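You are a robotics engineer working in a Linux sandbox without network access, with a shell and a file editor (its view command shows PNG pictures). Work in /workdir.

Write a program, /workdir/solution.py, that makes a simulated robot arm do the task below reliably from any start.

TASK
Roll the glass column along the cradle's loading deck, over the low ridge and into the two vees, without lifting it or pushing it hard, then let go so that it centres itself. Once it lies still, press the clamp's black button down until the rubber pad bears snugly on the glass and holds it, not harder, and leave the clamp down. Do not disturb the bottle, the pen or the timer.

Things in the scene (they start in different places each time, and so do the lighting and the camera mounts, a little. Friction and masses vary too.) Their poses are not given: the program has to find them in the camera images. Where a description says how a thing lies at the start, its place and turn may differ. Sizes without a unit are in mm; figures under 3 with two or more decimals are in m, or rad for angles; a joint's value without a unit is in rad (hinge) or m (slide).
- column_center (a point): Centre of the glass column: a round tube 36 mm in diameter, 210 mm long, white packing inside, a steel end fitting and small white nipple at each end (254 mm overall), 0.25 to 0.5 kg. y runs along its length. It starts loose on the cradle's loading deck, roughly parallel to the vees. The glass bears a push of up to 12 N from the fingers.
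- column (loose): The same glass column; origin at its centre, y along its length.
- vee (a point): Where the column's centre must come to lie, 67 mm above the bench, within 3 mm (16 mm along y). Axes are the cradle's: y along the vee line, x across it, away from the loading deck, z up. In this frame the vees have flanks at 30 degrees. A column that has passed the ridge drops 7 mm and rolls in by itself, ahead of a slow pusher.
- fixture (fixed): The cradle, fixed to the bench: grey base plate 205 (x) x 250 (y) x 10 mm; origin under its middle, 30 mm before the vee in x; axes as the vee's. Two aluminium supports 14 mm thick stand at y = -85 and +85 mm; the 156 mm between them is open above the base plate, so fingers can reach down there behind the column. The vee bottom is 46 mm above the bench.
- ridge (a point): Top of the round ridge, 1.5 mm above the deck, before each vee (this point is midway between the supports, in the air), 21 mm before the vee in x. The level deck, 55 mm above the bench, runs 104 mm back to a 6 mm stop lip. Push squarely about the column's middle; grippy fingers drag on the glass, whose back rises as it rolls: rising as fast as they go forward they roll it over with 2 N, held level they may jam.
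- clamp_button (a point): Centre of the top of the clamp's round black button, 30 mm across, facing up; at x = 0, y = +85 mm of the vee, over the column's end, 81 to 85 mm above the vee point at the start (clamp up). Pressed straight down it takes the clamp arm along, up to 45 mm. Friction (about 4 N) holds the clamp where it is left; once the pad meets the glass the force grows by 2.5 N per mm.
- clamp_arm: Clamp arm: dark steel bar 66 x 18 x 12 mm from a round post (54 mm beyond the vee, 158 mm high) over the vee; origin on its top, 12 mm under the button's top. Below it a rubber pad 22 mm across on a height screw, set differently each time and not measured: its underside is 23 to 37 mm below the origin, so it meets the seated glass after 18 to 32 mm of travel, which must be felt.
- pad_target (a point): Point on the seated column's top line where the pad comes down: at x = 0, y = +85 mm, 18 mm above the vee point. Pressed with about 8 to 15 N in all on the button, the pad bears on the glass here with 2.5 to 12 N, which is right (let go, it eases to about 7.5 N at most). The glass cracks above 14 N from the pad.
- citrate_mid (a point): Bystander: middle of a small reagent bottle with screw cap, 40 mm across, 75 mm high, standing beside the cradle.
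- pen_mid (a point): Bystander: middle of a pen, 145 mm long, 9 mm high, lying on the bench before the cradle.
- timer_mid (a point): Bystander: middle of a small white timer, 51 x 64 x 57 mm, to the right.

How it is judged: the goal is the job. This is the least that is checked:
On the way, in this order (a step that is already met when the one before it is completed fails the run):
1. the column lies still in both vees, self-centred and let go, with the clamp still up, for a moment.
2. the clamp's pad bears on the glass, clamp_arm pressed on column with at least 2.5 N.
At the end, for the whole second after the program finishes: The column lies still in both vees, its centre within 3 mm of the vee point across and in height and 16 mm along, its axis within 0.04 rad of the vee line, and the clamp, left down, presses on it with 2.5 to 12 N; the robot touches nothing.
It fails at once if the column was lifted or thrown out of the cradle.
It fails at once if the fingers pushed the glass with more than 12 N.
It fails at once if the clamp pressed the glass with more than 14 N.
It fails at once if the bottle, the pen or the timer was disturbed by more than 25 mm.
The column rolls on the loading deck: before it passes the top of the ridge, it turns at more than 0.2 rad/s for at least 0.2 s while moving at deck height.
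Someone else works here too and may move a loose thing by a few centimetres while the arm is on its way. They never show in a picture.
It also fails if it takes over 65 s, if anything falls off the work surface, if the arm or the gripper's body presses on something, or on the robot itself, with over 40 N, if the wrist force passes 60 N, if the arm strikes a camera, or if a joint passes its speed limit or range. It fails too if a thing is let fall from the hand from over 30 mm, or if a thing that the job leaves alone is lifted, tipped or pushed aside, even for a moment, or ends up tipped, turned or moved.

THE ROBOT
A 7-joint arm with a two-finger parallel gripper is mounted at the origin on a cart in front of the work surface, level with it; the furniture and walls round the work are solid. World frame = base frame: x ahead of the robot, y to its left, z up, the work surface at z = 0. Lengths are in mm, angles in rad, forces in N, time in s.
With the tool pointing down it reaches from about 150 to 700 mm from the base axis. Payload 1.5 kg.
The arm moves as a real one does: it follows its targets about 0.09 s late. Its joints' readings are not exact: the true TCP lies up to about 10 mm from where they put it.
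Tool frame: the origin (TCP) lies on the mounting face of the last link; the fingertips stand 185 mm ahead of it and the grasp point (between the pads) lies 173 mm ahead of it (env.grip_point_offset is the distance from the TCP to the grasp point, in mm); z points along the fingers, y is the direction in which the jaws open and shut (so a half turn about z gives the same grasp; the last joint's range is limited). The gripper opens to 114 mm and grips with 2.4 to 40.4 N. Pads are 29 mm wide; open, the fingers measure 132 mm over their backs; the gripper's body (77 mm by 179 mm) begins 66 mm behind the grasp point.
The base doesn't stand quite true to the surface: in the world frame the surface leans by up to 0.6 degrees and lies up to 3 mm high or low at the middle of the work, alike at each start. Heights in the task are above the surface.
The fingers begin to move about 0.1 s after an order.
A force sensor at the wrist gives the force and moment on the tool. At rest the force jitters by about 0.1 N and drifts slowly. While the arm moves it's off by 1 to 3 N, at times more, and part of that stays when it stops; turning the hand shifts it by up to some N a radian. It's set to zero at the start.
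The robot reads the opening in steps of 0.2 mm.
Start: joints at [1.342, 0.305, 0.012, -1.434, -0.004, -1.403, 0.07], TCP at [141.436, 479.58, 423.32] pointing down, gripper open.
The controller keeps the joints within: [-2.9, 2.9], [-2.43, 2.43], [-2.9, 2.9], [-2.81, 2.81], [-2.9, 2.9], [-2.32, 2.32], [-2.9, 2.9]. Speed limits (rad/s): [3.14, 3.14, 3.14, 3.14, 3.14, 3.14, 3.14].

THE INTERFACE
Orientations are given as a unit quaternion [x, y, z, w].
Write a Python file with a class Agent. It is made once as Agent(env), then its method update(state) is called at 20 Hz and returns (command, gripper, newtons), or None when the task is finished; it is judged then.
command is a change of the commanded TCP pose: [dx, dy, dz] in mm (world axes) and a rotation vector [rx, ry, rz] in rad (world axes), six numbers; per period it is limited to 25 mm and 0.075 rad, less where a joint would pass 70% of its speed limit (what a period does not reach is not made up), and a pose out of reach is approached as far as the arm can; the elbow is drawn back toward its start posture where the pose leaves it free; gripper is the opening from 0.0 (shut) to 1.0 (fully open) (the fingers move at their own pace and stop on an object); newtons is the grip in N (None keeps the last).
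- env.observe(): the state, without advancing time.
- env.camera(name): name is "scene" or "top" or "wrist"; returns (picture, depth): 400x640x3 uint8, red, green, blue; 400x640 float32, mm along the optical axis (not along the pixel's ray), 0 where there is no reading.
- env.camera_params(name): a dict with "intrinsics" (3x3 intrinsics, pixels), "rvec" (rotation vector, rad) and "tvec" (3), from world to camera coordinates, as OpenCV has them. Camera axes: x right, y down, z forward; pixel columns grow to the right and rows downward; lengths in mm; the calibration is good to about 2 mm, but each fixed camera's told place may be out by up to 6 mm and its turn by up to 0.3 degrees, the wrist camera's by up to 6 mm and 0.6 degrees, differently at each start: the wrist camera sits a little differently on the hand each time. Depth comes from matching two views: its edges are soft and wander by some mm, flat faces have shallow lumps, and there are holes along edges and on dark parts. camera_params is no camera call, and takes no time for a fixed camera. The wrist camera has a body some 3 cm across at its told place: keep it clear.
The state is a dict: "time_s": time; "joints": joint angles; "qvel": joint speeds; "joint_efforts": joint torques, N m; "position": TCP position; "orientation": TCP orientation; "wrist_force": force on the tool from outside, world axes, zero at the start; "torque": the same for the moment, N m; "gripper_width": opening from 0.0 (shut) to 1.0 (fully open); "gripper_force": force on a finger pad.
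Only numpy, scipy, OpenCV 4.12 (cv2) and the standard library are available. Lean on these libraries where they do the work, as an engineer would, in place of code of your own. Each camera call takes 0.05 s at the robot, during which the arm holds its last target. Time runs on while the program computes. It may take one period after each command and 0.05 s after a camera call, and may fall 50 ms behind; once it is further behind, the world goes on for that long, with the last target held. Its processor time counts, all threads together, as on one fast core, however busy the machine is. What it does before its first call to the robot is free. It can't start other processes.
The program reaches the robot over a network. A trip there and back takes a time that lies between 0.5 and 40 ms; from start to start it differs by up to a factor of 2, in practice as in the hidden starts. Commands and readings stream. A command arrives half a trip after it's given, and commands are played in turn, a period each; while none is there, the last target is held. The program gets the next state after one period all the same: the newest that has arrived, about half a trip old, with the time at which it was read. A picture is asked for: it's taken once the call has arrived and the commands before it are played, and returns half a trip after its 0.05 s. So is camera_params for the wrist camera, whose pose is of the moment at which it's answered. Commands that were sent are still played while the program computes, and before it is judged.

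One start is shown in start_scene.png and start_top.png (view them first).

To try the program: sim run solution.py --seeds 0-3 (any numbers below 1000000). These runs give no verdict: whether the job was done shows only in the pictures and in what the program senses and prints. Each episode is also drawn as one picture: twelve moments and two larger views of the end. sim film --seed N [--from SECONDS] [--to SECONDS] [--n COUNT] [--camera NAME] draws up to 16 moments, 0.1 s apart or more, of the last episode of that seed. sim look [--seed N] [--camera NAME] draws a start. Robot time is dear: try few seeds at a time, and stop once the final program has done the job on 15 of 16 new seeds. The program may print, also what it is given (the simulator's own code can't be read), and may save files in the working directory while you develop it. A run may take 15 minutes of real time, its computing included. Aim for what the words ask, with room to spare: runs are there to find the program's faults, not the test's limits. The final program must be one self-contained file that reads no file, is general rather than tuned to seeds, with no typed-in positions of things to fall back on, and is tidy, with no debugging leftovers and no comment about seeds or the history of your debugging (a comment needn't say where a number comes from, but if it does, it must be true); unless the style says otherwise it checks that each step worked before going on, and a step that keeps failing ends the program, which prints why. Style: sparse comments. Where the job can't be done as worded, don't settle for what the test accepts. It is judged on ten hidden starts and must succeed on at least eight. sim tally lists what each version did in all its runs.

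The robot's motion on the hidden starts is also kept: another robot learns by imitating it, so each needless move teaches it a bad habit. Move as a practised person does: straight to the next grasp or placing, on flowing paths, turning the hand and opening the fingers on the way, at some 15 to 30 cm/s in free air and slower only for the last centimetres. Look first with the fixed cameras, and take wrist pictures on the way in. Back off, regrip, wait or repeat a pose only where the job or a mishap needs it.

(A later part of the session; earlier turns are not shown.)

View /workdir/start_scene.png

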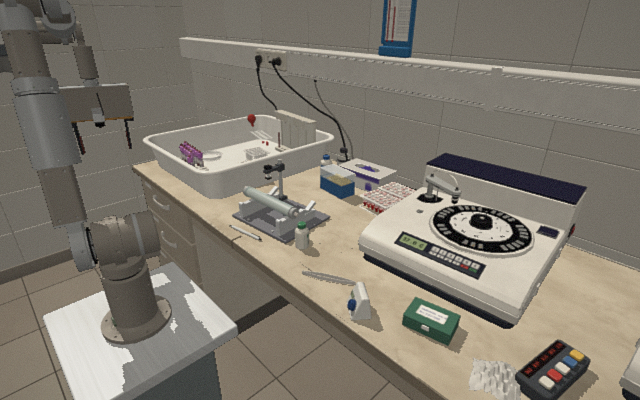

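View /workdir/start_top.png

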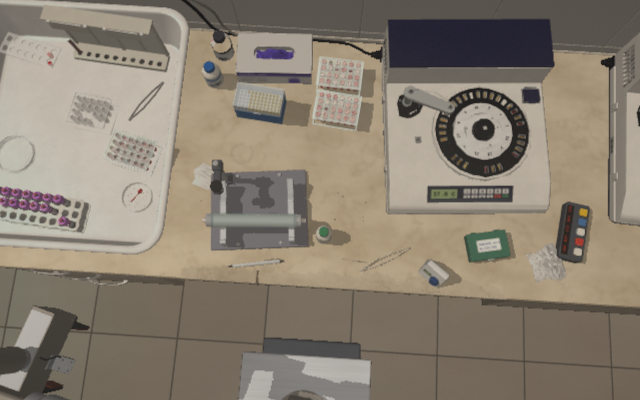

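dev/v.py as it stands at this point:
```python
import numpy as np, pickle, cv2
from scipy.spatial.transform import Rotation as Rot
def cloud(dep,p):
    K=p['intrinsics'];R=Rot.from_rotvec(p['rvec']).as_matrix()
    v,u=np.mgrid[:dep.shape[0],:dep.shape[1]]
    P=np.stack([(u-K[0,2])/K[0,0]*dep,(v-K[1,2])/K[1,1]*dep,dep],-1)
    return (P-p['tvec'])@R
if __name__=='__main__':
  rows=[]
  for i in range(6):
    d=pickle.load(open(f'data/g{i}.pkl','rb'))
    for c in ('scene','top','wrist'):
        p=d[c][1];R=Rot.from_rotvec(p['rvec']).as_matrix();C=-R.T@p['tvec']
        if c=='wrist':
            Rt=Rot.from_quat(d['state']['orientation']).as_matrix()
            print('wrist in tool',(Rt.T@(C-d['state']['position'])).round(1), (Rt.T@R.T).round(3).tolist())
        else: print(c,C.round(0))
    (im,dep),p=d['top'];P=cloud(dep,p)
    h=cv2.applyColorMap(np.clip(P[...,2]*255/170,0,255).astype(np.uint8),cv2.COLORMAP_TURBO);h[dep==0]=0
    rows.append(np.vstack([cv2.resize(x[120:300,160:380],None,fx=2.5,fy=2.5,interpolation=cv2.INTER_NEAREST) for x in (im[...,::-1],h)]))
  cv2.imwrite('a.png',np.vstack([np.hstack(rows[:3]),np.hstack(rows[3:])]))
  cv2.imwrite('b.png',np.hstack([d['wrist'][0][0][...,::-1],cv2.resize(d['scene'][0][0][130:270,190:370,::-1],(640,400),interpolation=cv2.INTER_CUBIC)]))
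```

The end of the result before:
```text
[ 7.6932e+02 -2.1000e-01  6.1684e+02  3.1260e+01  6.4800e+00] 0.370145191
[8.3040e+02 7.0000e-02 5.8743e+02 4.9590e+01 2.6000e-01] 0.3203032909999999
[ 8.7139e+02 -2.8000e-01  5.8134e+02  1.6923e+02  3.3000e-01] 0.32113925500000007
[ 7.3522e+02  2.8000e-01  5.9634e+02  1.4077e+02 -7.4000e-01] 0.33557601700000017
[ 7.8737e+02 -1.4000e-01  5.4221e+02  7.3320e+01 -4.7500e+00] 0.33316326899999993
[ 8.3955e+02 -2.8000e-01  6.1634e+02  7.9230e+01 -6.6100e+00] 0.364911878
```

```bash
cd /workdir; sim run dev/probe.py --seeds 0-3; ls pics data
```

```text
seed 0: ran (11.5 s, 0.11 s of it while the program computed)
  peaks (forces smoothed over 0.04 s; joint_speed as a share of its limit): {'wrist_N': 1.33, 'joint_speed': 0.32}
  printed:
    888.2645874023438 -0.2792526803190927 581.3378508781495 169.23087932549004 0.2730886353049348
seed 1: ran (11.5 s, 0.11 s of it while the program computed)
  peaks (forces smoothed over 0.04 s; joint_speed as a share of its limit): {'wrist_N': 2.37, 'joint_speed': 0.38}
  printed:
    756.2459716796875 0.2792526803190927 596.3378508781495 140.76912067450996 -0.8966640101844268
seed 2: ran (11.49 s, 0.09 s of it while the program computed)
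  peaks (forces smoothed over 0.04 s; joint_speed as a share of its limit): {'wrist_N': 2.52, 'joint_speed': 0.37}
  printed:
    859.4022827148438 -0.20943951023931956 616.8444280220142 31.26264927546722 6.413375056084575
seed 3: ran (11.49 s, 0.1 s of it while the program computed)
  peaks (forces smoothed over 0.04 s; joint_speed as a share of its limit): {'wrist_N': 2.16, 'joint_speed': 0.38}
  printed:
    823.2324829101562 0.0 577.5 47.5 0.07929195463638354
seed 0 drawn, picture: /workdir/pics/film_10_0.png
seed 1 drawn, picture: /workdir/pics/film_10_1.png
seed 2 drawn, picture: /workdir/pics/film_10_2.png
seed 3 drawn, picture: /workdir/pics/film_10_3.png
4 run
data:
g0.pkl
g1.pkl
g2.pkl
g3.pkl
g4.pkl
g5.pkl
p577_47.pkl
p581_169.pkl
p596_140.pkl
p616_31.pkl

pics:
film_10_0.png
film_10_1.png
film_10_2.png
film_10_3.png
```

```bash
cd /workdir; cat > dev/v3.py <<'E'
import sys; sys.path.insert(0,'dev')
from v import *
import glob
np.set_printoptions(precision=2,suppress=True,linewidth=200)
d=pickle.load(open('data/p616_31.pkl','rb'))
W=[q for q in d['pics'] if q['c']=='wrist'][1:]
cv2.imwrite('a.png',np.vstack([np.hstack([q['im'][0][...,::-1] for q in W[i:i+3]]) for i in (0,3)]+[np.hstack([W[6]['im'][0][...,::-1],W[7]['im'][0][...,::-1],cv2.applyColorMap(np.clip(cloud(W[4]['im'][1],W[4]['p'])[...,2]*1.5,0,255).astype(np.uint8),cv2.COLORMAP_TURBO)])]))
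for q in d['pics']: print(q['c'],q['n'],q['t0'],q['o1']['time_s'],q['o2']['time_s'])
for st,p,q in d['log'][::3]: print(round(st['time_s'],3),p,st['position']-p,np.degrees((Rot.from_quat(st['orientation'])*Rot.from_quat(q).inv()).as_rotvec()),st['wrist_force'],st['joints'],round(st['gripper_width'],2))
E
python dev/v3.py
```

View /workdir/a.png

View /workdir/pics/film_10_2.png

```text
wrist 0 0.0 0.05 0.0583
top 0 0.0583 0.1083 0.1083
wrist 40 2.2 2.25 2.2583
wrist 50 2.7583 2.8083 2.8083
wrist 68 3.7083 3.7667 3.7667
wrist 76 4.1667 4.2167 4.225
wrist 94 5.125 5.175 5.175
wrist 114 6.175 6.225 6.2333
wrist 144 7.7333 7.7833 7.7833
wrist 190 10.0833 10.1417 10.1417
scene 190 10.1417 10.1917 10.1917
0.0 [138.71 479.12 421.18] [-0.25  0.43  0.08] [-0.01  0.02  0.08] [0. 0. 0.] [ 1.34  0.3   0.01 -1.44  0.   -1.4   0.07] 1.0
0.35 [142.27 472.96 420.  ] [-3.63  6.11  1.93] [-0.03  0.22  1.1 ] [-0.59  0.06 -0.1 ] [ 1.34  0.3   0.01 -1.44  0.   -1.4   0.07] 1.0
0.5 [149.66 460.19 417.55] [-5.73 11.82  3.89] [-0.09  0.27  2.03] [-0.12 -0.03 -0.08] [ 1.34  0.29  0.   -1.46 -0.   -1.39  0.08] 1.0
0.65 [160.34 441.76 413.93] [-7.25 16.26  5.17] [-0.22  0.38  2.8 ] [-0.78  0.9   0.21] [ 1.33  0.27 -0.02 -1.5  -0.01 -1.36  0.1 ] 1.0
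0.8 [173.77 418.62 409.28] [-9.22 20.13  6.21] [-0.34  0.55  3.56] [-0.49  0.09  1.37] [ 1.33  0.24 -0.05 -1.55 -0.01 -1.33  0.14] 1.0
0.95 [189.44 391.76 403.71] [-11.05  23.28   7.14] [-0.45  0.7   4.22] [-0.17  0.15  0.3 ] [ 1.32  0.2  -0.08 -1.61 -0.03 -1.29  0.18] 1.0
1.1 [206.87 362.16 397.35] [-12.83  24.92   7.97] [-0.83  0.94  4.74] [ 0.25 -0.19  0.55] [ 1.3   0.17 -0.11 -1.67 -0.04 -1.25  0.22] 1.0
1.25 [225.63 330.75 390.35] [-13.97  26.37   8.58] [-0.9   1.06  5.11] [-0.33 -0.55 -0.71] [ 1.28  0.13 -0.15 -1.74 -0.06 -1.21  0.27] 1.0
1.4 [245.31 298.42 382.85] [-14.75  27.09   9.05] [-0.95  1.14  5.35] [ 0.85 -1.3  -1.49] [ 1.25  0.1  -0.19 -1.8  -0.08 -1.16  0.33] 1.0
1.55 [265.53 266.02 375.02] [-15.27  27.1    9.37] [-0.97  1.2   5.45] [ 0.29  0.52 -0.84] [ 1.21  0.07 -0.24 -1.85 -0.11 -1.11  0.38] 1.0
1.7 [285.9  234.29 367.07] [-15.46  26.47   9.46] [-0.98  1.23  5.39] [ 0.27 -0.74 -0.71] [ 1.17  0.05 -0.28 -1.9  -0.13 -1.06  0.43] 1.0
1.85 [306.03 203.93 359.18] [-15.37  25.27   9.39] [-0.96  1.24  5.21] [ 0.19  0.03 -0.57] [ 1.12  0.05 -0.32 -1.93 -0.15 -1.01  0.48] 1.0
2.0 [325.5  175.55 351.58] [-15.16  23.2   10.04] [-0.78  1.13  4.92] [-1.64  0.81 -0.31] [ 1.06  0.05 -0.35 -1.96 -0.17 -0.96  0.51] 1.0
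2.15 [343.82 149.74 344.48] [-14.38  20.65  10.25] [-0.64  1.    4.46] [-0.43 -0.56 -0.51] [ 1.01  0.06 -0.39 -1.97 -0.18 -0.91  0.54] 1.0
2.358 [360.46 127.03 338.09] [-10.99  14.85   9.04] [-0.68  0.69  3.59] [-0.1  -0.79  0.21] [ 0.94  0.08 -0.42 -1.98 -0.18 -0.85  0.57] 1.0
2.508 [374.83 107.96 332.64] [-11.12  16.33   7.57] [-0.67  0.73  3.61] [ 0.7  -0.47  0.33] [ 0.89  0.11 -0.43 -1.98 -0.18 -0.81  0.58] 1.0
2.658 [386.33  93.06 328.33] [-9.67 11.08  4.91] [-0.63  0.84  2.46] [-1.14  0.08 -1.05] [ 0.83  0.13 -0.44 -1.98 -0.17 -0.78  0.6 ] 1.0
2.858 [394.32  82.89 325.37] [-4.58  4.94  3.33] [-0.38  0.42  0.78] [-1.04 -0.27 -0.15] [ 0.78  0.16 -0.45 -1.97 -0.16 -0.75  0.62] 1.0
3.008 [398.18  78.02 323.94] [-1.5   4.14  3.18] [-0.34  0.07  0.57] [-0.41 -0.59  0.12] [ 0.75  0.17 -0.45 -1.96 -0.15 -0.73  0.62] 1.0
3.158 [398.45  77.68 323.84] [ 2.24 -1.28  1.96] [-0.14 -0.16 -0.76] [ 0.04 -0.19  0.08] [ 0.73  0.18 -0.44 -1.96 -0.15 -0.72  0.63] 1.0
3.308 [398.45  77.68 323.84] [ 3.26 -0.39  1.61] [-0.21 -0.19 -0.63] [ 0.04 -0.61  0.13] [ 0.72  0.18 -0.43 -1.96 -0.16 -0.72  0.63] 0.94
3.458 [398.45  77.68 323.84] [3.97 0.51 1.45] [-0.28 -0.21 -0.51] [-0.21 -0.24 -0.08] [ 0.71  0.17 -0.41 -1.96 -0.16 -0.72  0.63] 0.79
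3.608 [398.45  77.68 323.84] [4.4  0.75 2.5 ] [-0.22 -0.38 -0.45] [-0.17 -0.32  0.42] [ 0.7   0.17 -0.4  -1.96 -0.17 -0.72  0.64] 0.65
3.817 [399.71  77.42 322.34] [2.36 0.61 3.87] [-0.19 -0.35 -0.44] [-0.48 -0.19  0.34] [ 0.68  0.17 -0.39 -1.96 -0.18 -0.72  0.64] 0.6
3.967 [405.26  76.24 315.73] [-2.19  1.86  9.39] [-0.12 -0.45 -0.32] [-0.42 -0.26  0.53] [ 0.67  0.17 -0.38 -1.96 -0.18 -0.72  0.64] 0.6
4.117 [413.12  74.57 306.34] [-4.57  2.29 11.39] [-0.13 -0.4  -0.27] [-0.71 -0.64  0.56] [ 0.65  0.19 -0.36 -1.96 -0.17 -0.7   0.63] 0.6
4.325 [420.99  72.89 296.96] [-4.36 -0.11  8.88] [-0.25 -0.14 -0.58] [ 0.22 -0.43  0.12] [ 0.61  0.22 -0.35 -1.96 -0.16 -0.67  0.61] 0.6
4.475 [426.53  71.71 290.35] [-2.46  0.07  6.89] [-0.25 -0.14 -0.54] [-0.8   0.35  0.35] [ 0.59  0.24 -0.34 -1.96 -0.15 -0.65  0.6 ] 0.6
4.625 [427.79  71.45 288.84] [ 1.69 -0.61  2.72] [-0.25 -0.18 -0.55] [-0.1  -0.43 -0.08] [ 0.57  0.26 -0.32 -1.96 -0.14 -0.63  0.59] 0.6
4.775 [427.79  71.45 288.84] [ 2.92 -0.48  1.71] [-0.21 -0.2  -0.49] [ 0.37 -0.22 -0.12] [ 0.56  0.26 -0.32 -1.96 -0.14 -0.63  0.59] 0.6
4.925 [427.79  71.45 288.84] [3.34 0.11 1.45] [-0.25 -0.2  -0.44] [-0.38 -0.35 -0.02] [ 0.56  0.26 -0.31 -1.96 -0.15 -0.63  0.59] 0.6
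5.075 [427.79  71.45 288.84] [3.83 0.46 1.28] [-0.27 -0.21 -0.42] [-0.25 -0.06 -0.05] [ 0.55  0.26 -0.3  -1.96 -0.15 -0.63  0.59] 0.6
5.275 [427.79  71.45 288.84] [4.12 0.58 2.11] [-0.23 -0.33 -0.41] [-0.23 -0.29  0.16] [ 0.55  0.26 -0.3  -1.96 -0.15 -0.63  0.6 ] 0.6
5.425 [427.79  71.45 288.84] [3.81 0.42 2.46] [-0.19 -0.37 -0.42] [-0.46 -0.01  0.05] [ 0.54  0.26 -0.29 -1.96 -0.16 -0.63  0.6 ] 0.6
5.575 [427.79  71.45 288.84] [3.39 0.22 2.32] [-0.19 -0.34 -0.43] [-0.53 -0.06  0.11] [ 0.54  0.26 -0.29 -1.96 -0.16 -0.63  0.6 ] 0.6
5.725 [427.79  71.45 288.84] [3.13 0.1  2.21] [-0.2  -0.3  -0.44] [-0.24 -0.18  0.21] [ 0.53  0.25 -0.28 -1.96 -0.16 -0.63  0.61] 0.6
5.875 [427.79  71.45 288.84] [3.05 0.07 2.14] [-0.2  -0.28 -0.45] [-0.34 -0.14  0.18] [ 0.53  0.25 -0.28 -1.96 -0.17 -0.63  0.61] 0.6
6.025 [427.79  71.45 288.84] [3.   0.07 2.09] [-0.2  -0.27 -0.44] [-0.28 -0.16  0.21] [ 0.52  0.25 -0.27 -1.96 -0.17 -0.63  0.61] 0.6
6.175 [428.4   71.32 288.92] [2.39 0.17 2.  ] [-0.21 -0.27 -0.45] [-0.35 -0.12  0.35] [ 0.52  0.25 -0.27 -1.96 -0.17 -0.63  0.61] 0.6
6.383 [436.44  69.61 289.88] [-5.56  1.82  0.83] [-0.22 -0.15 -0.41] [-0.63 -0.16 -0.46] [ 0.52  0.25 -0.26 -1.96 -0.17 -0.63  0.61] 0.6
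6.533 [451.22  66.47 291.66] [-11.64   3.63   1.12] [-0.18 -0.28 -0.24] [ 0.74 -0.65  0.02] [ 0.49  0.26 -0.25 -1.94 -0.16 -0.64  0.59] 0.6
6.683 [469.37  62.61 293.84] [-13.49   3.78   0.8 ] [-0.19 -0.31 -0.36] [-0.57  0.07 -0.98] [ 0.46  0.29 -0.24 -1.9  -0.15 -0.65  0.56] 0.6
6.833 [487.51  58.75 296.03] [-13.19   3.45   0.6 ] [-0.21 -0.3  -0.41] [ 0.34 -0.19  0.25] [ 0.42  0.32 -0.22 -1.85 -0.13 -0.67  0.53] 0.6
6.983 [502.29  55.61 297.8 ] [-10.14   2.61   0.9 ] [-0.22 -0.3  -0.44] [ 0.29 -0.57  0.48] [ 0.38  0.35 -0.2  -1.8  -0.12 -0.68  0.5 ] 0.6
7.133 [510.33  53.9  298.77] [-3.98  0.49  1.52] [-0.21 -0.31 -0.54] [ 0.74 -0.14  0.19] [ 0.36  0.37 -0.19 -1.76 -0.11 -0.7   0.49] 0.6
7.283 [510.94  53.77 298.84] [ 2.37 -1.94  2.09] [-0.22 -0.28 -0.7 ] [-0.3  -0.49  0.36] [ 0.34  0.38 -0.18 -1.74 -0.11 -0.71  0.48] 0.6
7.433 [510.94  53.77 298.84] [ 2.86 -0.64  1.94] [-0.15 -0.23 -0.55] [-0.31 -0.33  0.06] [ 0.34  0.38 -0.18 -1.74 -0.11 -0.71  0.48] 0.6
7.583 [510.94  53.77 298.84] [3.06 0.11 1.81] [-0.2  -0.23 -0.43] [-0.18 -0.1   0.1 ] [ 0.34  0.38 -0.17 -1.74 -0.12 -0.71  0.48] 0.6
7.733 [511.6   53.63 299.76] [2.61 0.47 0.84] [-0.26 -0.45 -0.41] [-0.31 -0.29 -0.11] [ 0.34  0.38 -0.17 -1.74 -0.12 -0.71  0.48] 0.6
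7.933 [520.3   51.78 311.41] [-5.47  2.84 -8.95] [-0.81 -2.5  -0.32] [-1.21 -0.8  -0.7 ] [ 0.33  0.38 -0.16 -1.73 -0.11 -0.73  0.48] 0.58
8.083 [535.62  48.53 330.45] [-11.12   5.22 -14.23] [-1.22 -4.44 -0.14] [-0.78  0.15  0.28] [ 0.29  0.39 -0.13 -1.66 -0.08 -0.83  0.44] 0.45
8.233 [552.88  44.86 349.89] [-12.43   5.47 -14.16] [-1.37 -5.03 -0.16] [-0.36 -0.11  0.23] [ 0.24  0.42 -0.1  -1.54 -0.05 -1.    0.39] 0.3
8.383 [567.    41.86 364.37] [-9.41  4.68 -9.66] [-1.22 -4.23 -0.16] [-0.   -0.16  0.25] [ 0.19  0.46 -0.06 -1.42 -0.02 -1.17  0.36] 0.15
8.533 [572.83  40.62 370.  ] [-1.91  1.43 -1.99] [-0.75 -2.05 -0.31] [0.6  0.34 0.53] [ 0.16  0.49 -0.03 -1.31 -0.   -1.3   0.34] 0.02
8.683 [576.58  45.1  370.  ] [ 0.09 -4.84  2.47] [-0.41 -0.85 -0.41] [ 0.58 -0.03  0.11] [ 0.14  0.51 -0.02 -1.28  0.   -1.34  0.34] 0.0
8.833 [586.15  56.56 370.  ] [ -5.63 -11.32   2.41] [-0.36 -0.22 -0.46] [-0.63 -1.23  0.28] [ 0.14  0.52 -0.01 -1.26  0.   -1.36  0.35] 0.0
8.983 [599.06  72.   370.  ] [ -8.31 -14.44   2.25] [-0.34 -0.18 -0.45] [-0.86 -0.69  0.22] [ 0.15  0.54 -0.   -1.22 -0.01 -1.38  0.37] 0.0
9.133 [612.8   88.43 370.  ] [ -8.86 -14.7    2.05] [-0.32 -0.2  -0.39] [-0.19 -1.06 -0.82] [ 0.17  0.58  0.02 -1.16 -0.01 -1.4   0.4 ] 0.0
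9.283 [624.88 102.88 370.  ] [ -7.   -12.52   1.9 ] [-0.27 -0.36 -0.35] [-0.06 -0.72 -0.09] [ 0.18  0.62  0.03 -1.1  -0.02 -1.42  0.43] 0.0
9.433 [632.79 112.34 370.  ] [-3.23 -6.66  1.72] [-0.23 -0.5  -0.22] [1.09 0.75 0.62] [ 0.2   0.65  0.05 -1.04 -0.03 -1.44  0.45] 0.0
9.583 [634.52 114.41 370.  ] [1.56 1.38 1.53] [-0.22 -0.39 -0.07] [ 0.32 -0.03 -0.26] [ 0.21  0.67  0.06 -1.   -0.04 -1.46  0.46] 0.0
9.733 [634.52 114.41 370.  ] [2.81 1.85 1.94] [-0.34 -0.31 -0.19] [-0.33 -0.39  0.  ] [ 0.2   0.67  0.06 -1.   -0.04 -1.47  0.47] 0.0
9.883 [634.52 114.41 370.  ] [2.93 1.53 1.94] [-0.34 -0.28 -0.24] [-0.15 -0.03 -0.12] [ 0.2   0.67  0.06 -1.   -0.05 -1.47  0.47] 0.0
10.033 [634.52 114.41 370.  ] [3.18 0.64 1.85] [-0.35 -0.26 -0.32] [-0.4  -0.08  0.31] [ 0.2   0.67  0.06 -1.   -0.05 -1.47  0.47] 0.0
```

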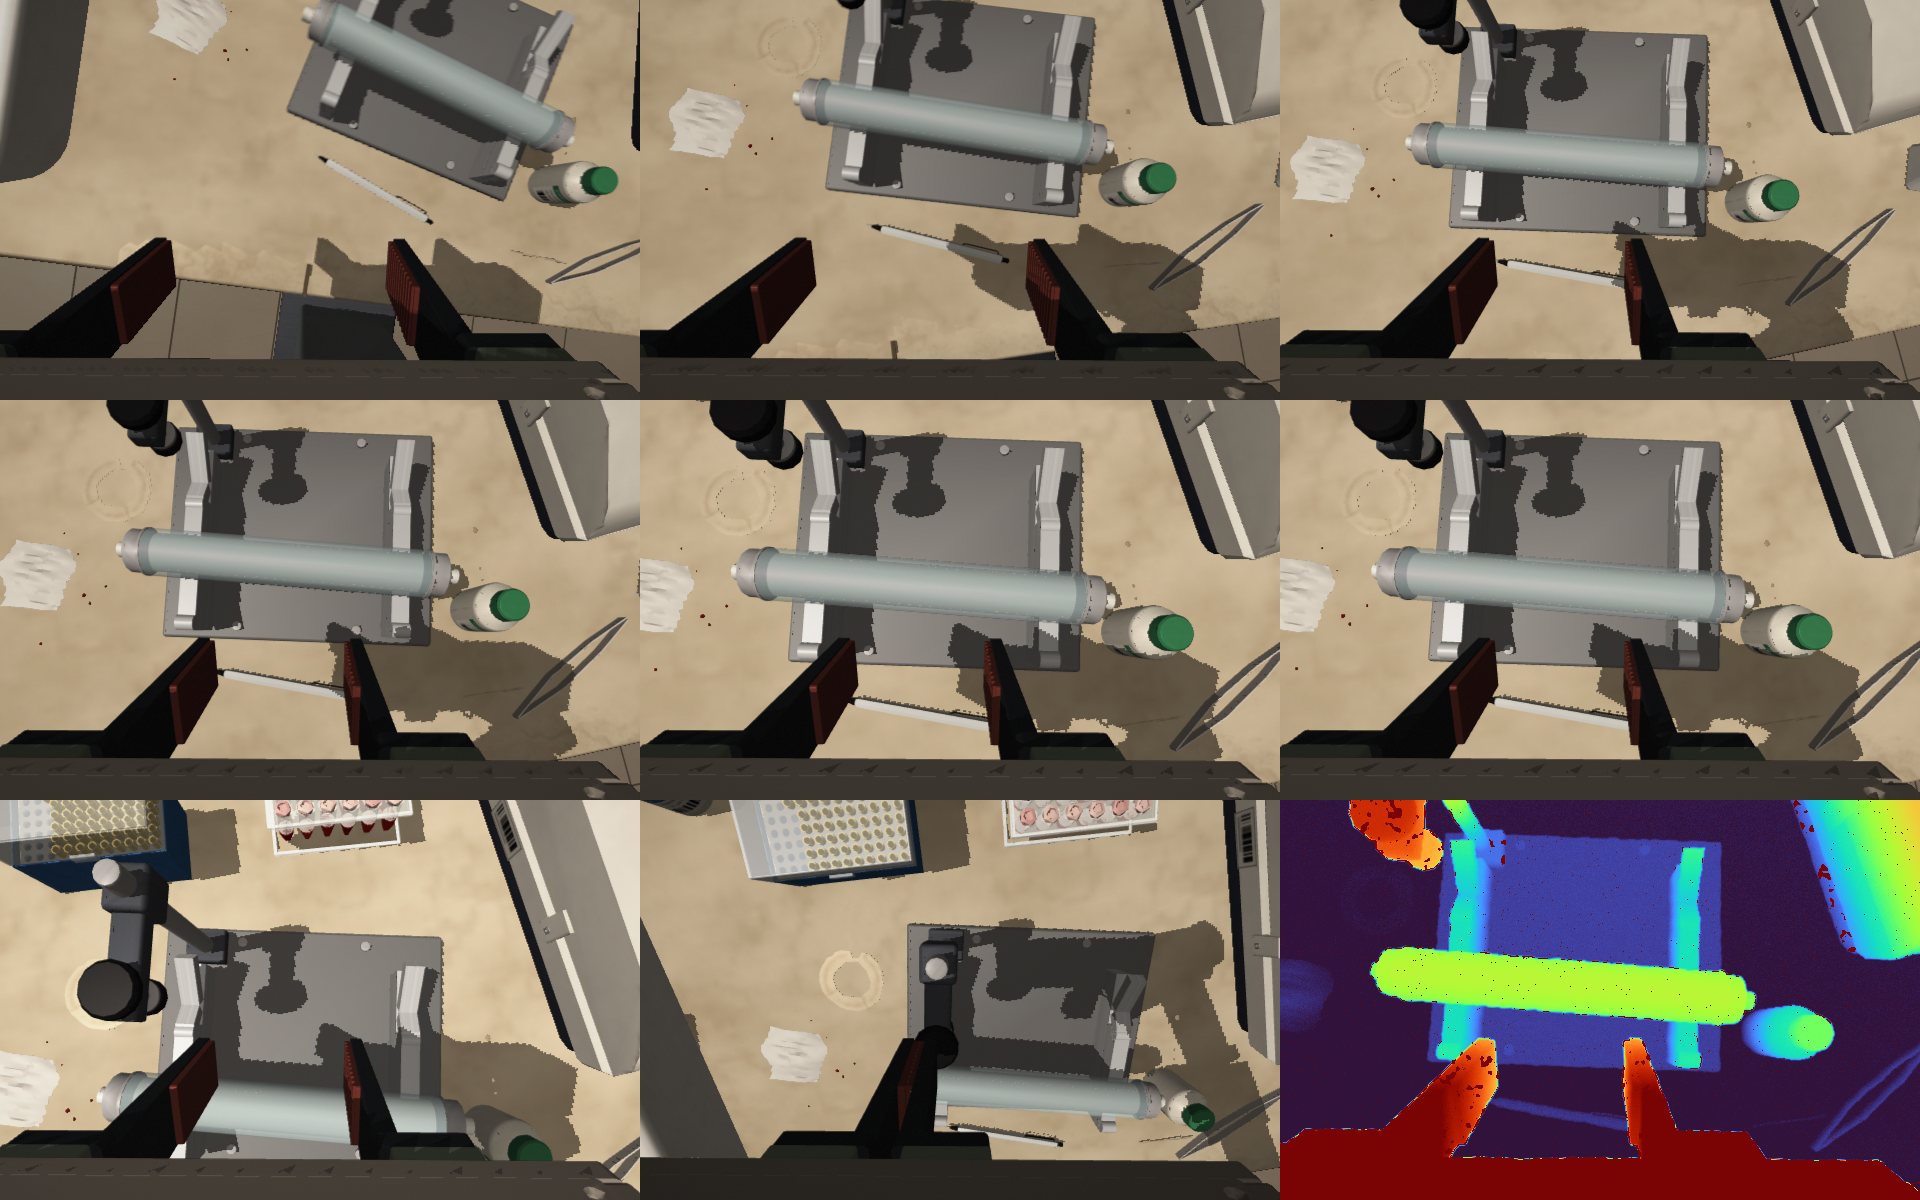

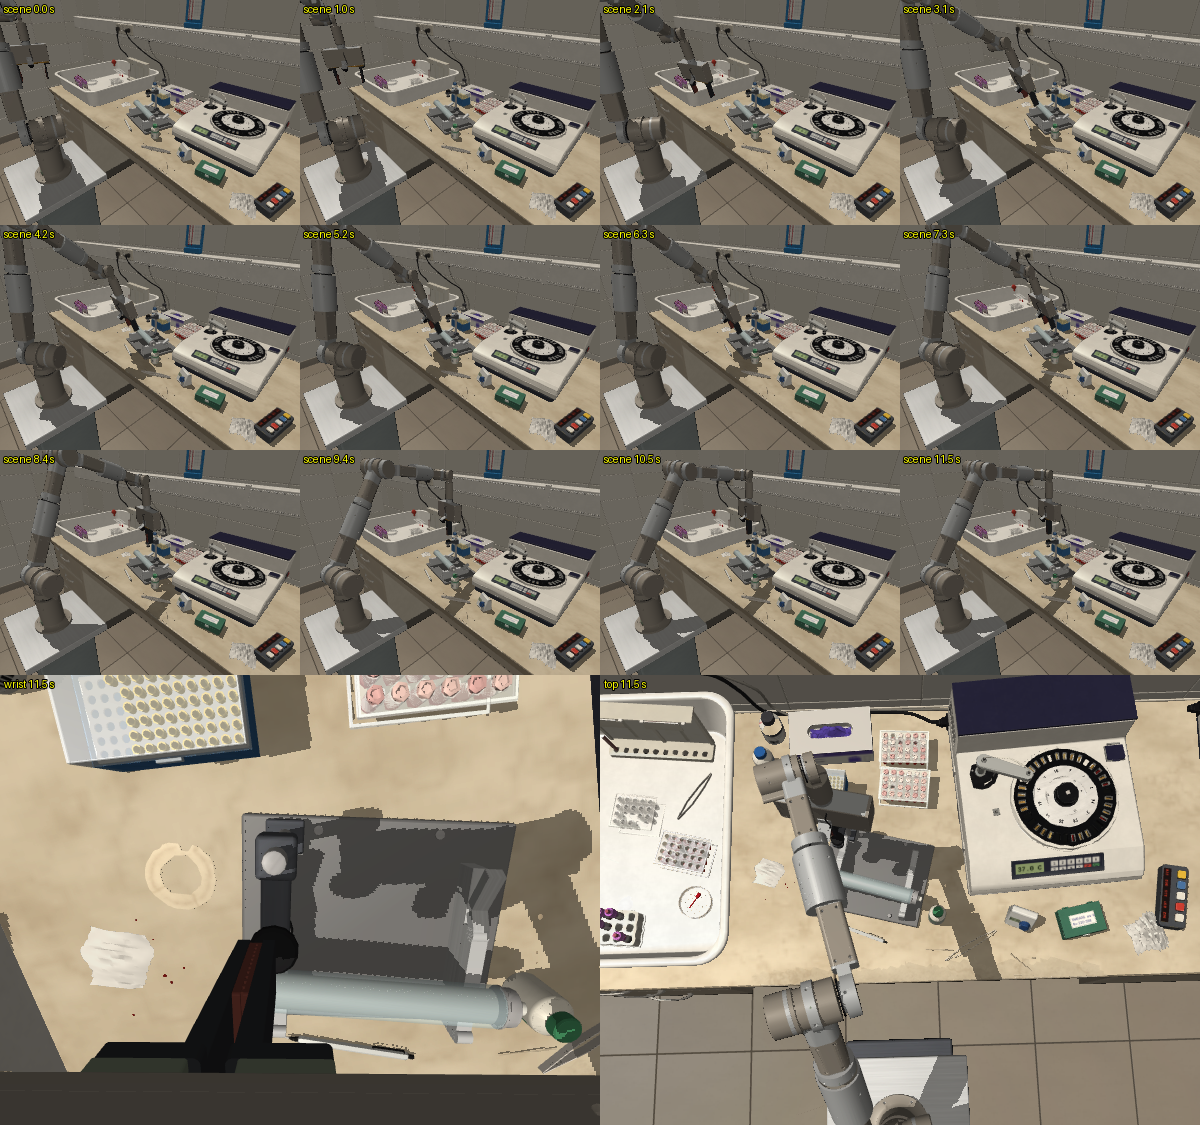

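```bash
cd /workdir; cat > dev/v4.py <<'E'
import sys; sys.path.insert(0,'dev')
from v import *
from scipy.optimize import least_squares
np.set_printoptions(precision=2,suppress=True,linewidth=200)
def box(P,c,h):
    q=np.abs(P-c)-h;return np.linalg.norm(np.maximum(q,0),axis=1)+np.minimum(q.max(1),0)
def sdf(P):
    x,y,z=P.T
    top=np.where(x<-15.6,55,46+np.abs(x)*.57735)
    d2=(z-top)*np.where(x<-15.6,1,.866)
    sup=np.maximum(np.maximum(d2,np.abs(np.abs(y)-85)-7),np.abs(x+50)-82)
    return np.minimum.reduce([z,box(P,[-30,0,0],[102.5,125,10]),sup])
d=pickle.load(open('data/p616_31.pkl','rb'))
W=[q for q in d['pics'] if q['c']=='wrist'][1:]
S=5;v=np.full((950,2000,3),255,np.uint8)
for k in (5,6):
  q=W[k];P=cloud(q['im'][1],q['p']);m=q['im'][1]>0;P=P[m];C=q['im'][0][m][:,::-1]
  f=lambda a,P:Rot.from_rotvec(a[3:]).inv().apply(P-a[:3])
  a=np.r_[d['c'][:2],0,0,0,d['c'][2]];L=f(a,P);s=(abs(L[:,0]+30)<120)&(abs(L[:,1])<135)&(L[:,2]<68)
  a=least_squares(lambda a:sdf(f(a,P[s][::10])),a,loss='cauchy',x_scale=[1,1,1,.01,.01,.01]).x;print(a[:3],np.degrees(a[3:]))
  L=f(a,P)
  for m,ox,ax in ((abs(L[:,1]-85)<5,800,0),(abs(L[:,1]+85)<5,1750,0)):
    for l in L[m&(L[:,0]<80)&(L[:,0]>-145)]: cv2.circle(v,(int(ox+l[ax]*S-(0 if ox<1000 else 0))-(0 if ox<1000 else 0),int(900-l[2]*S)),1,(255,0,0) if k==5 else (0,0,255)) if ox<1000 else cv2.circle(v,(int(1750+l[0]*S),int(500-l[2]*S)),1,(255,0,0) if k==5 else (0,0,255))
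  t=np.full((900,1000,3),255,np.uint8);o=np.argsort(L[:,2]);col=cv2.applyColorMap(np.clip(L[o,2]*1.5,0,255).astype(np.uint8)[None],cv2.COLORMAP_TURBO)[0]
  for l,c in zip(L[o],col):
    if abs(l[0])<200 and abs(l[1])<200: cv2.circle(t,(int(500-l[1]*3),int(330-l[0]*3)),2,c.tolist(),-1)
  if k==5:t0=t
for x in range(-140,80,10):
  for ox in (800,1750): cv2.line(v,(ox+x*S,0),(ox+x*S,950),(0,160,0) if x%50==0 else (220,220,220))
for z in range(0,170,10): cv2.line(v,(0,900-z*S),(2000,900-z*S),(0,160,0) if z%50==0 else (220,220,220))
cv2.imwrite('a.png',v);cv2.imwrite('b.png',np.hstack([t0,t]))
E
python dev/v4.py
```

View /workdir/a.png

View /workdir/b.png

```text
[605.78  27.19   0.38] [ -0.19  -0.26 -14.51]
[606.14  26.39   0.19] [ -0.32  -0.24 -14.49]
```

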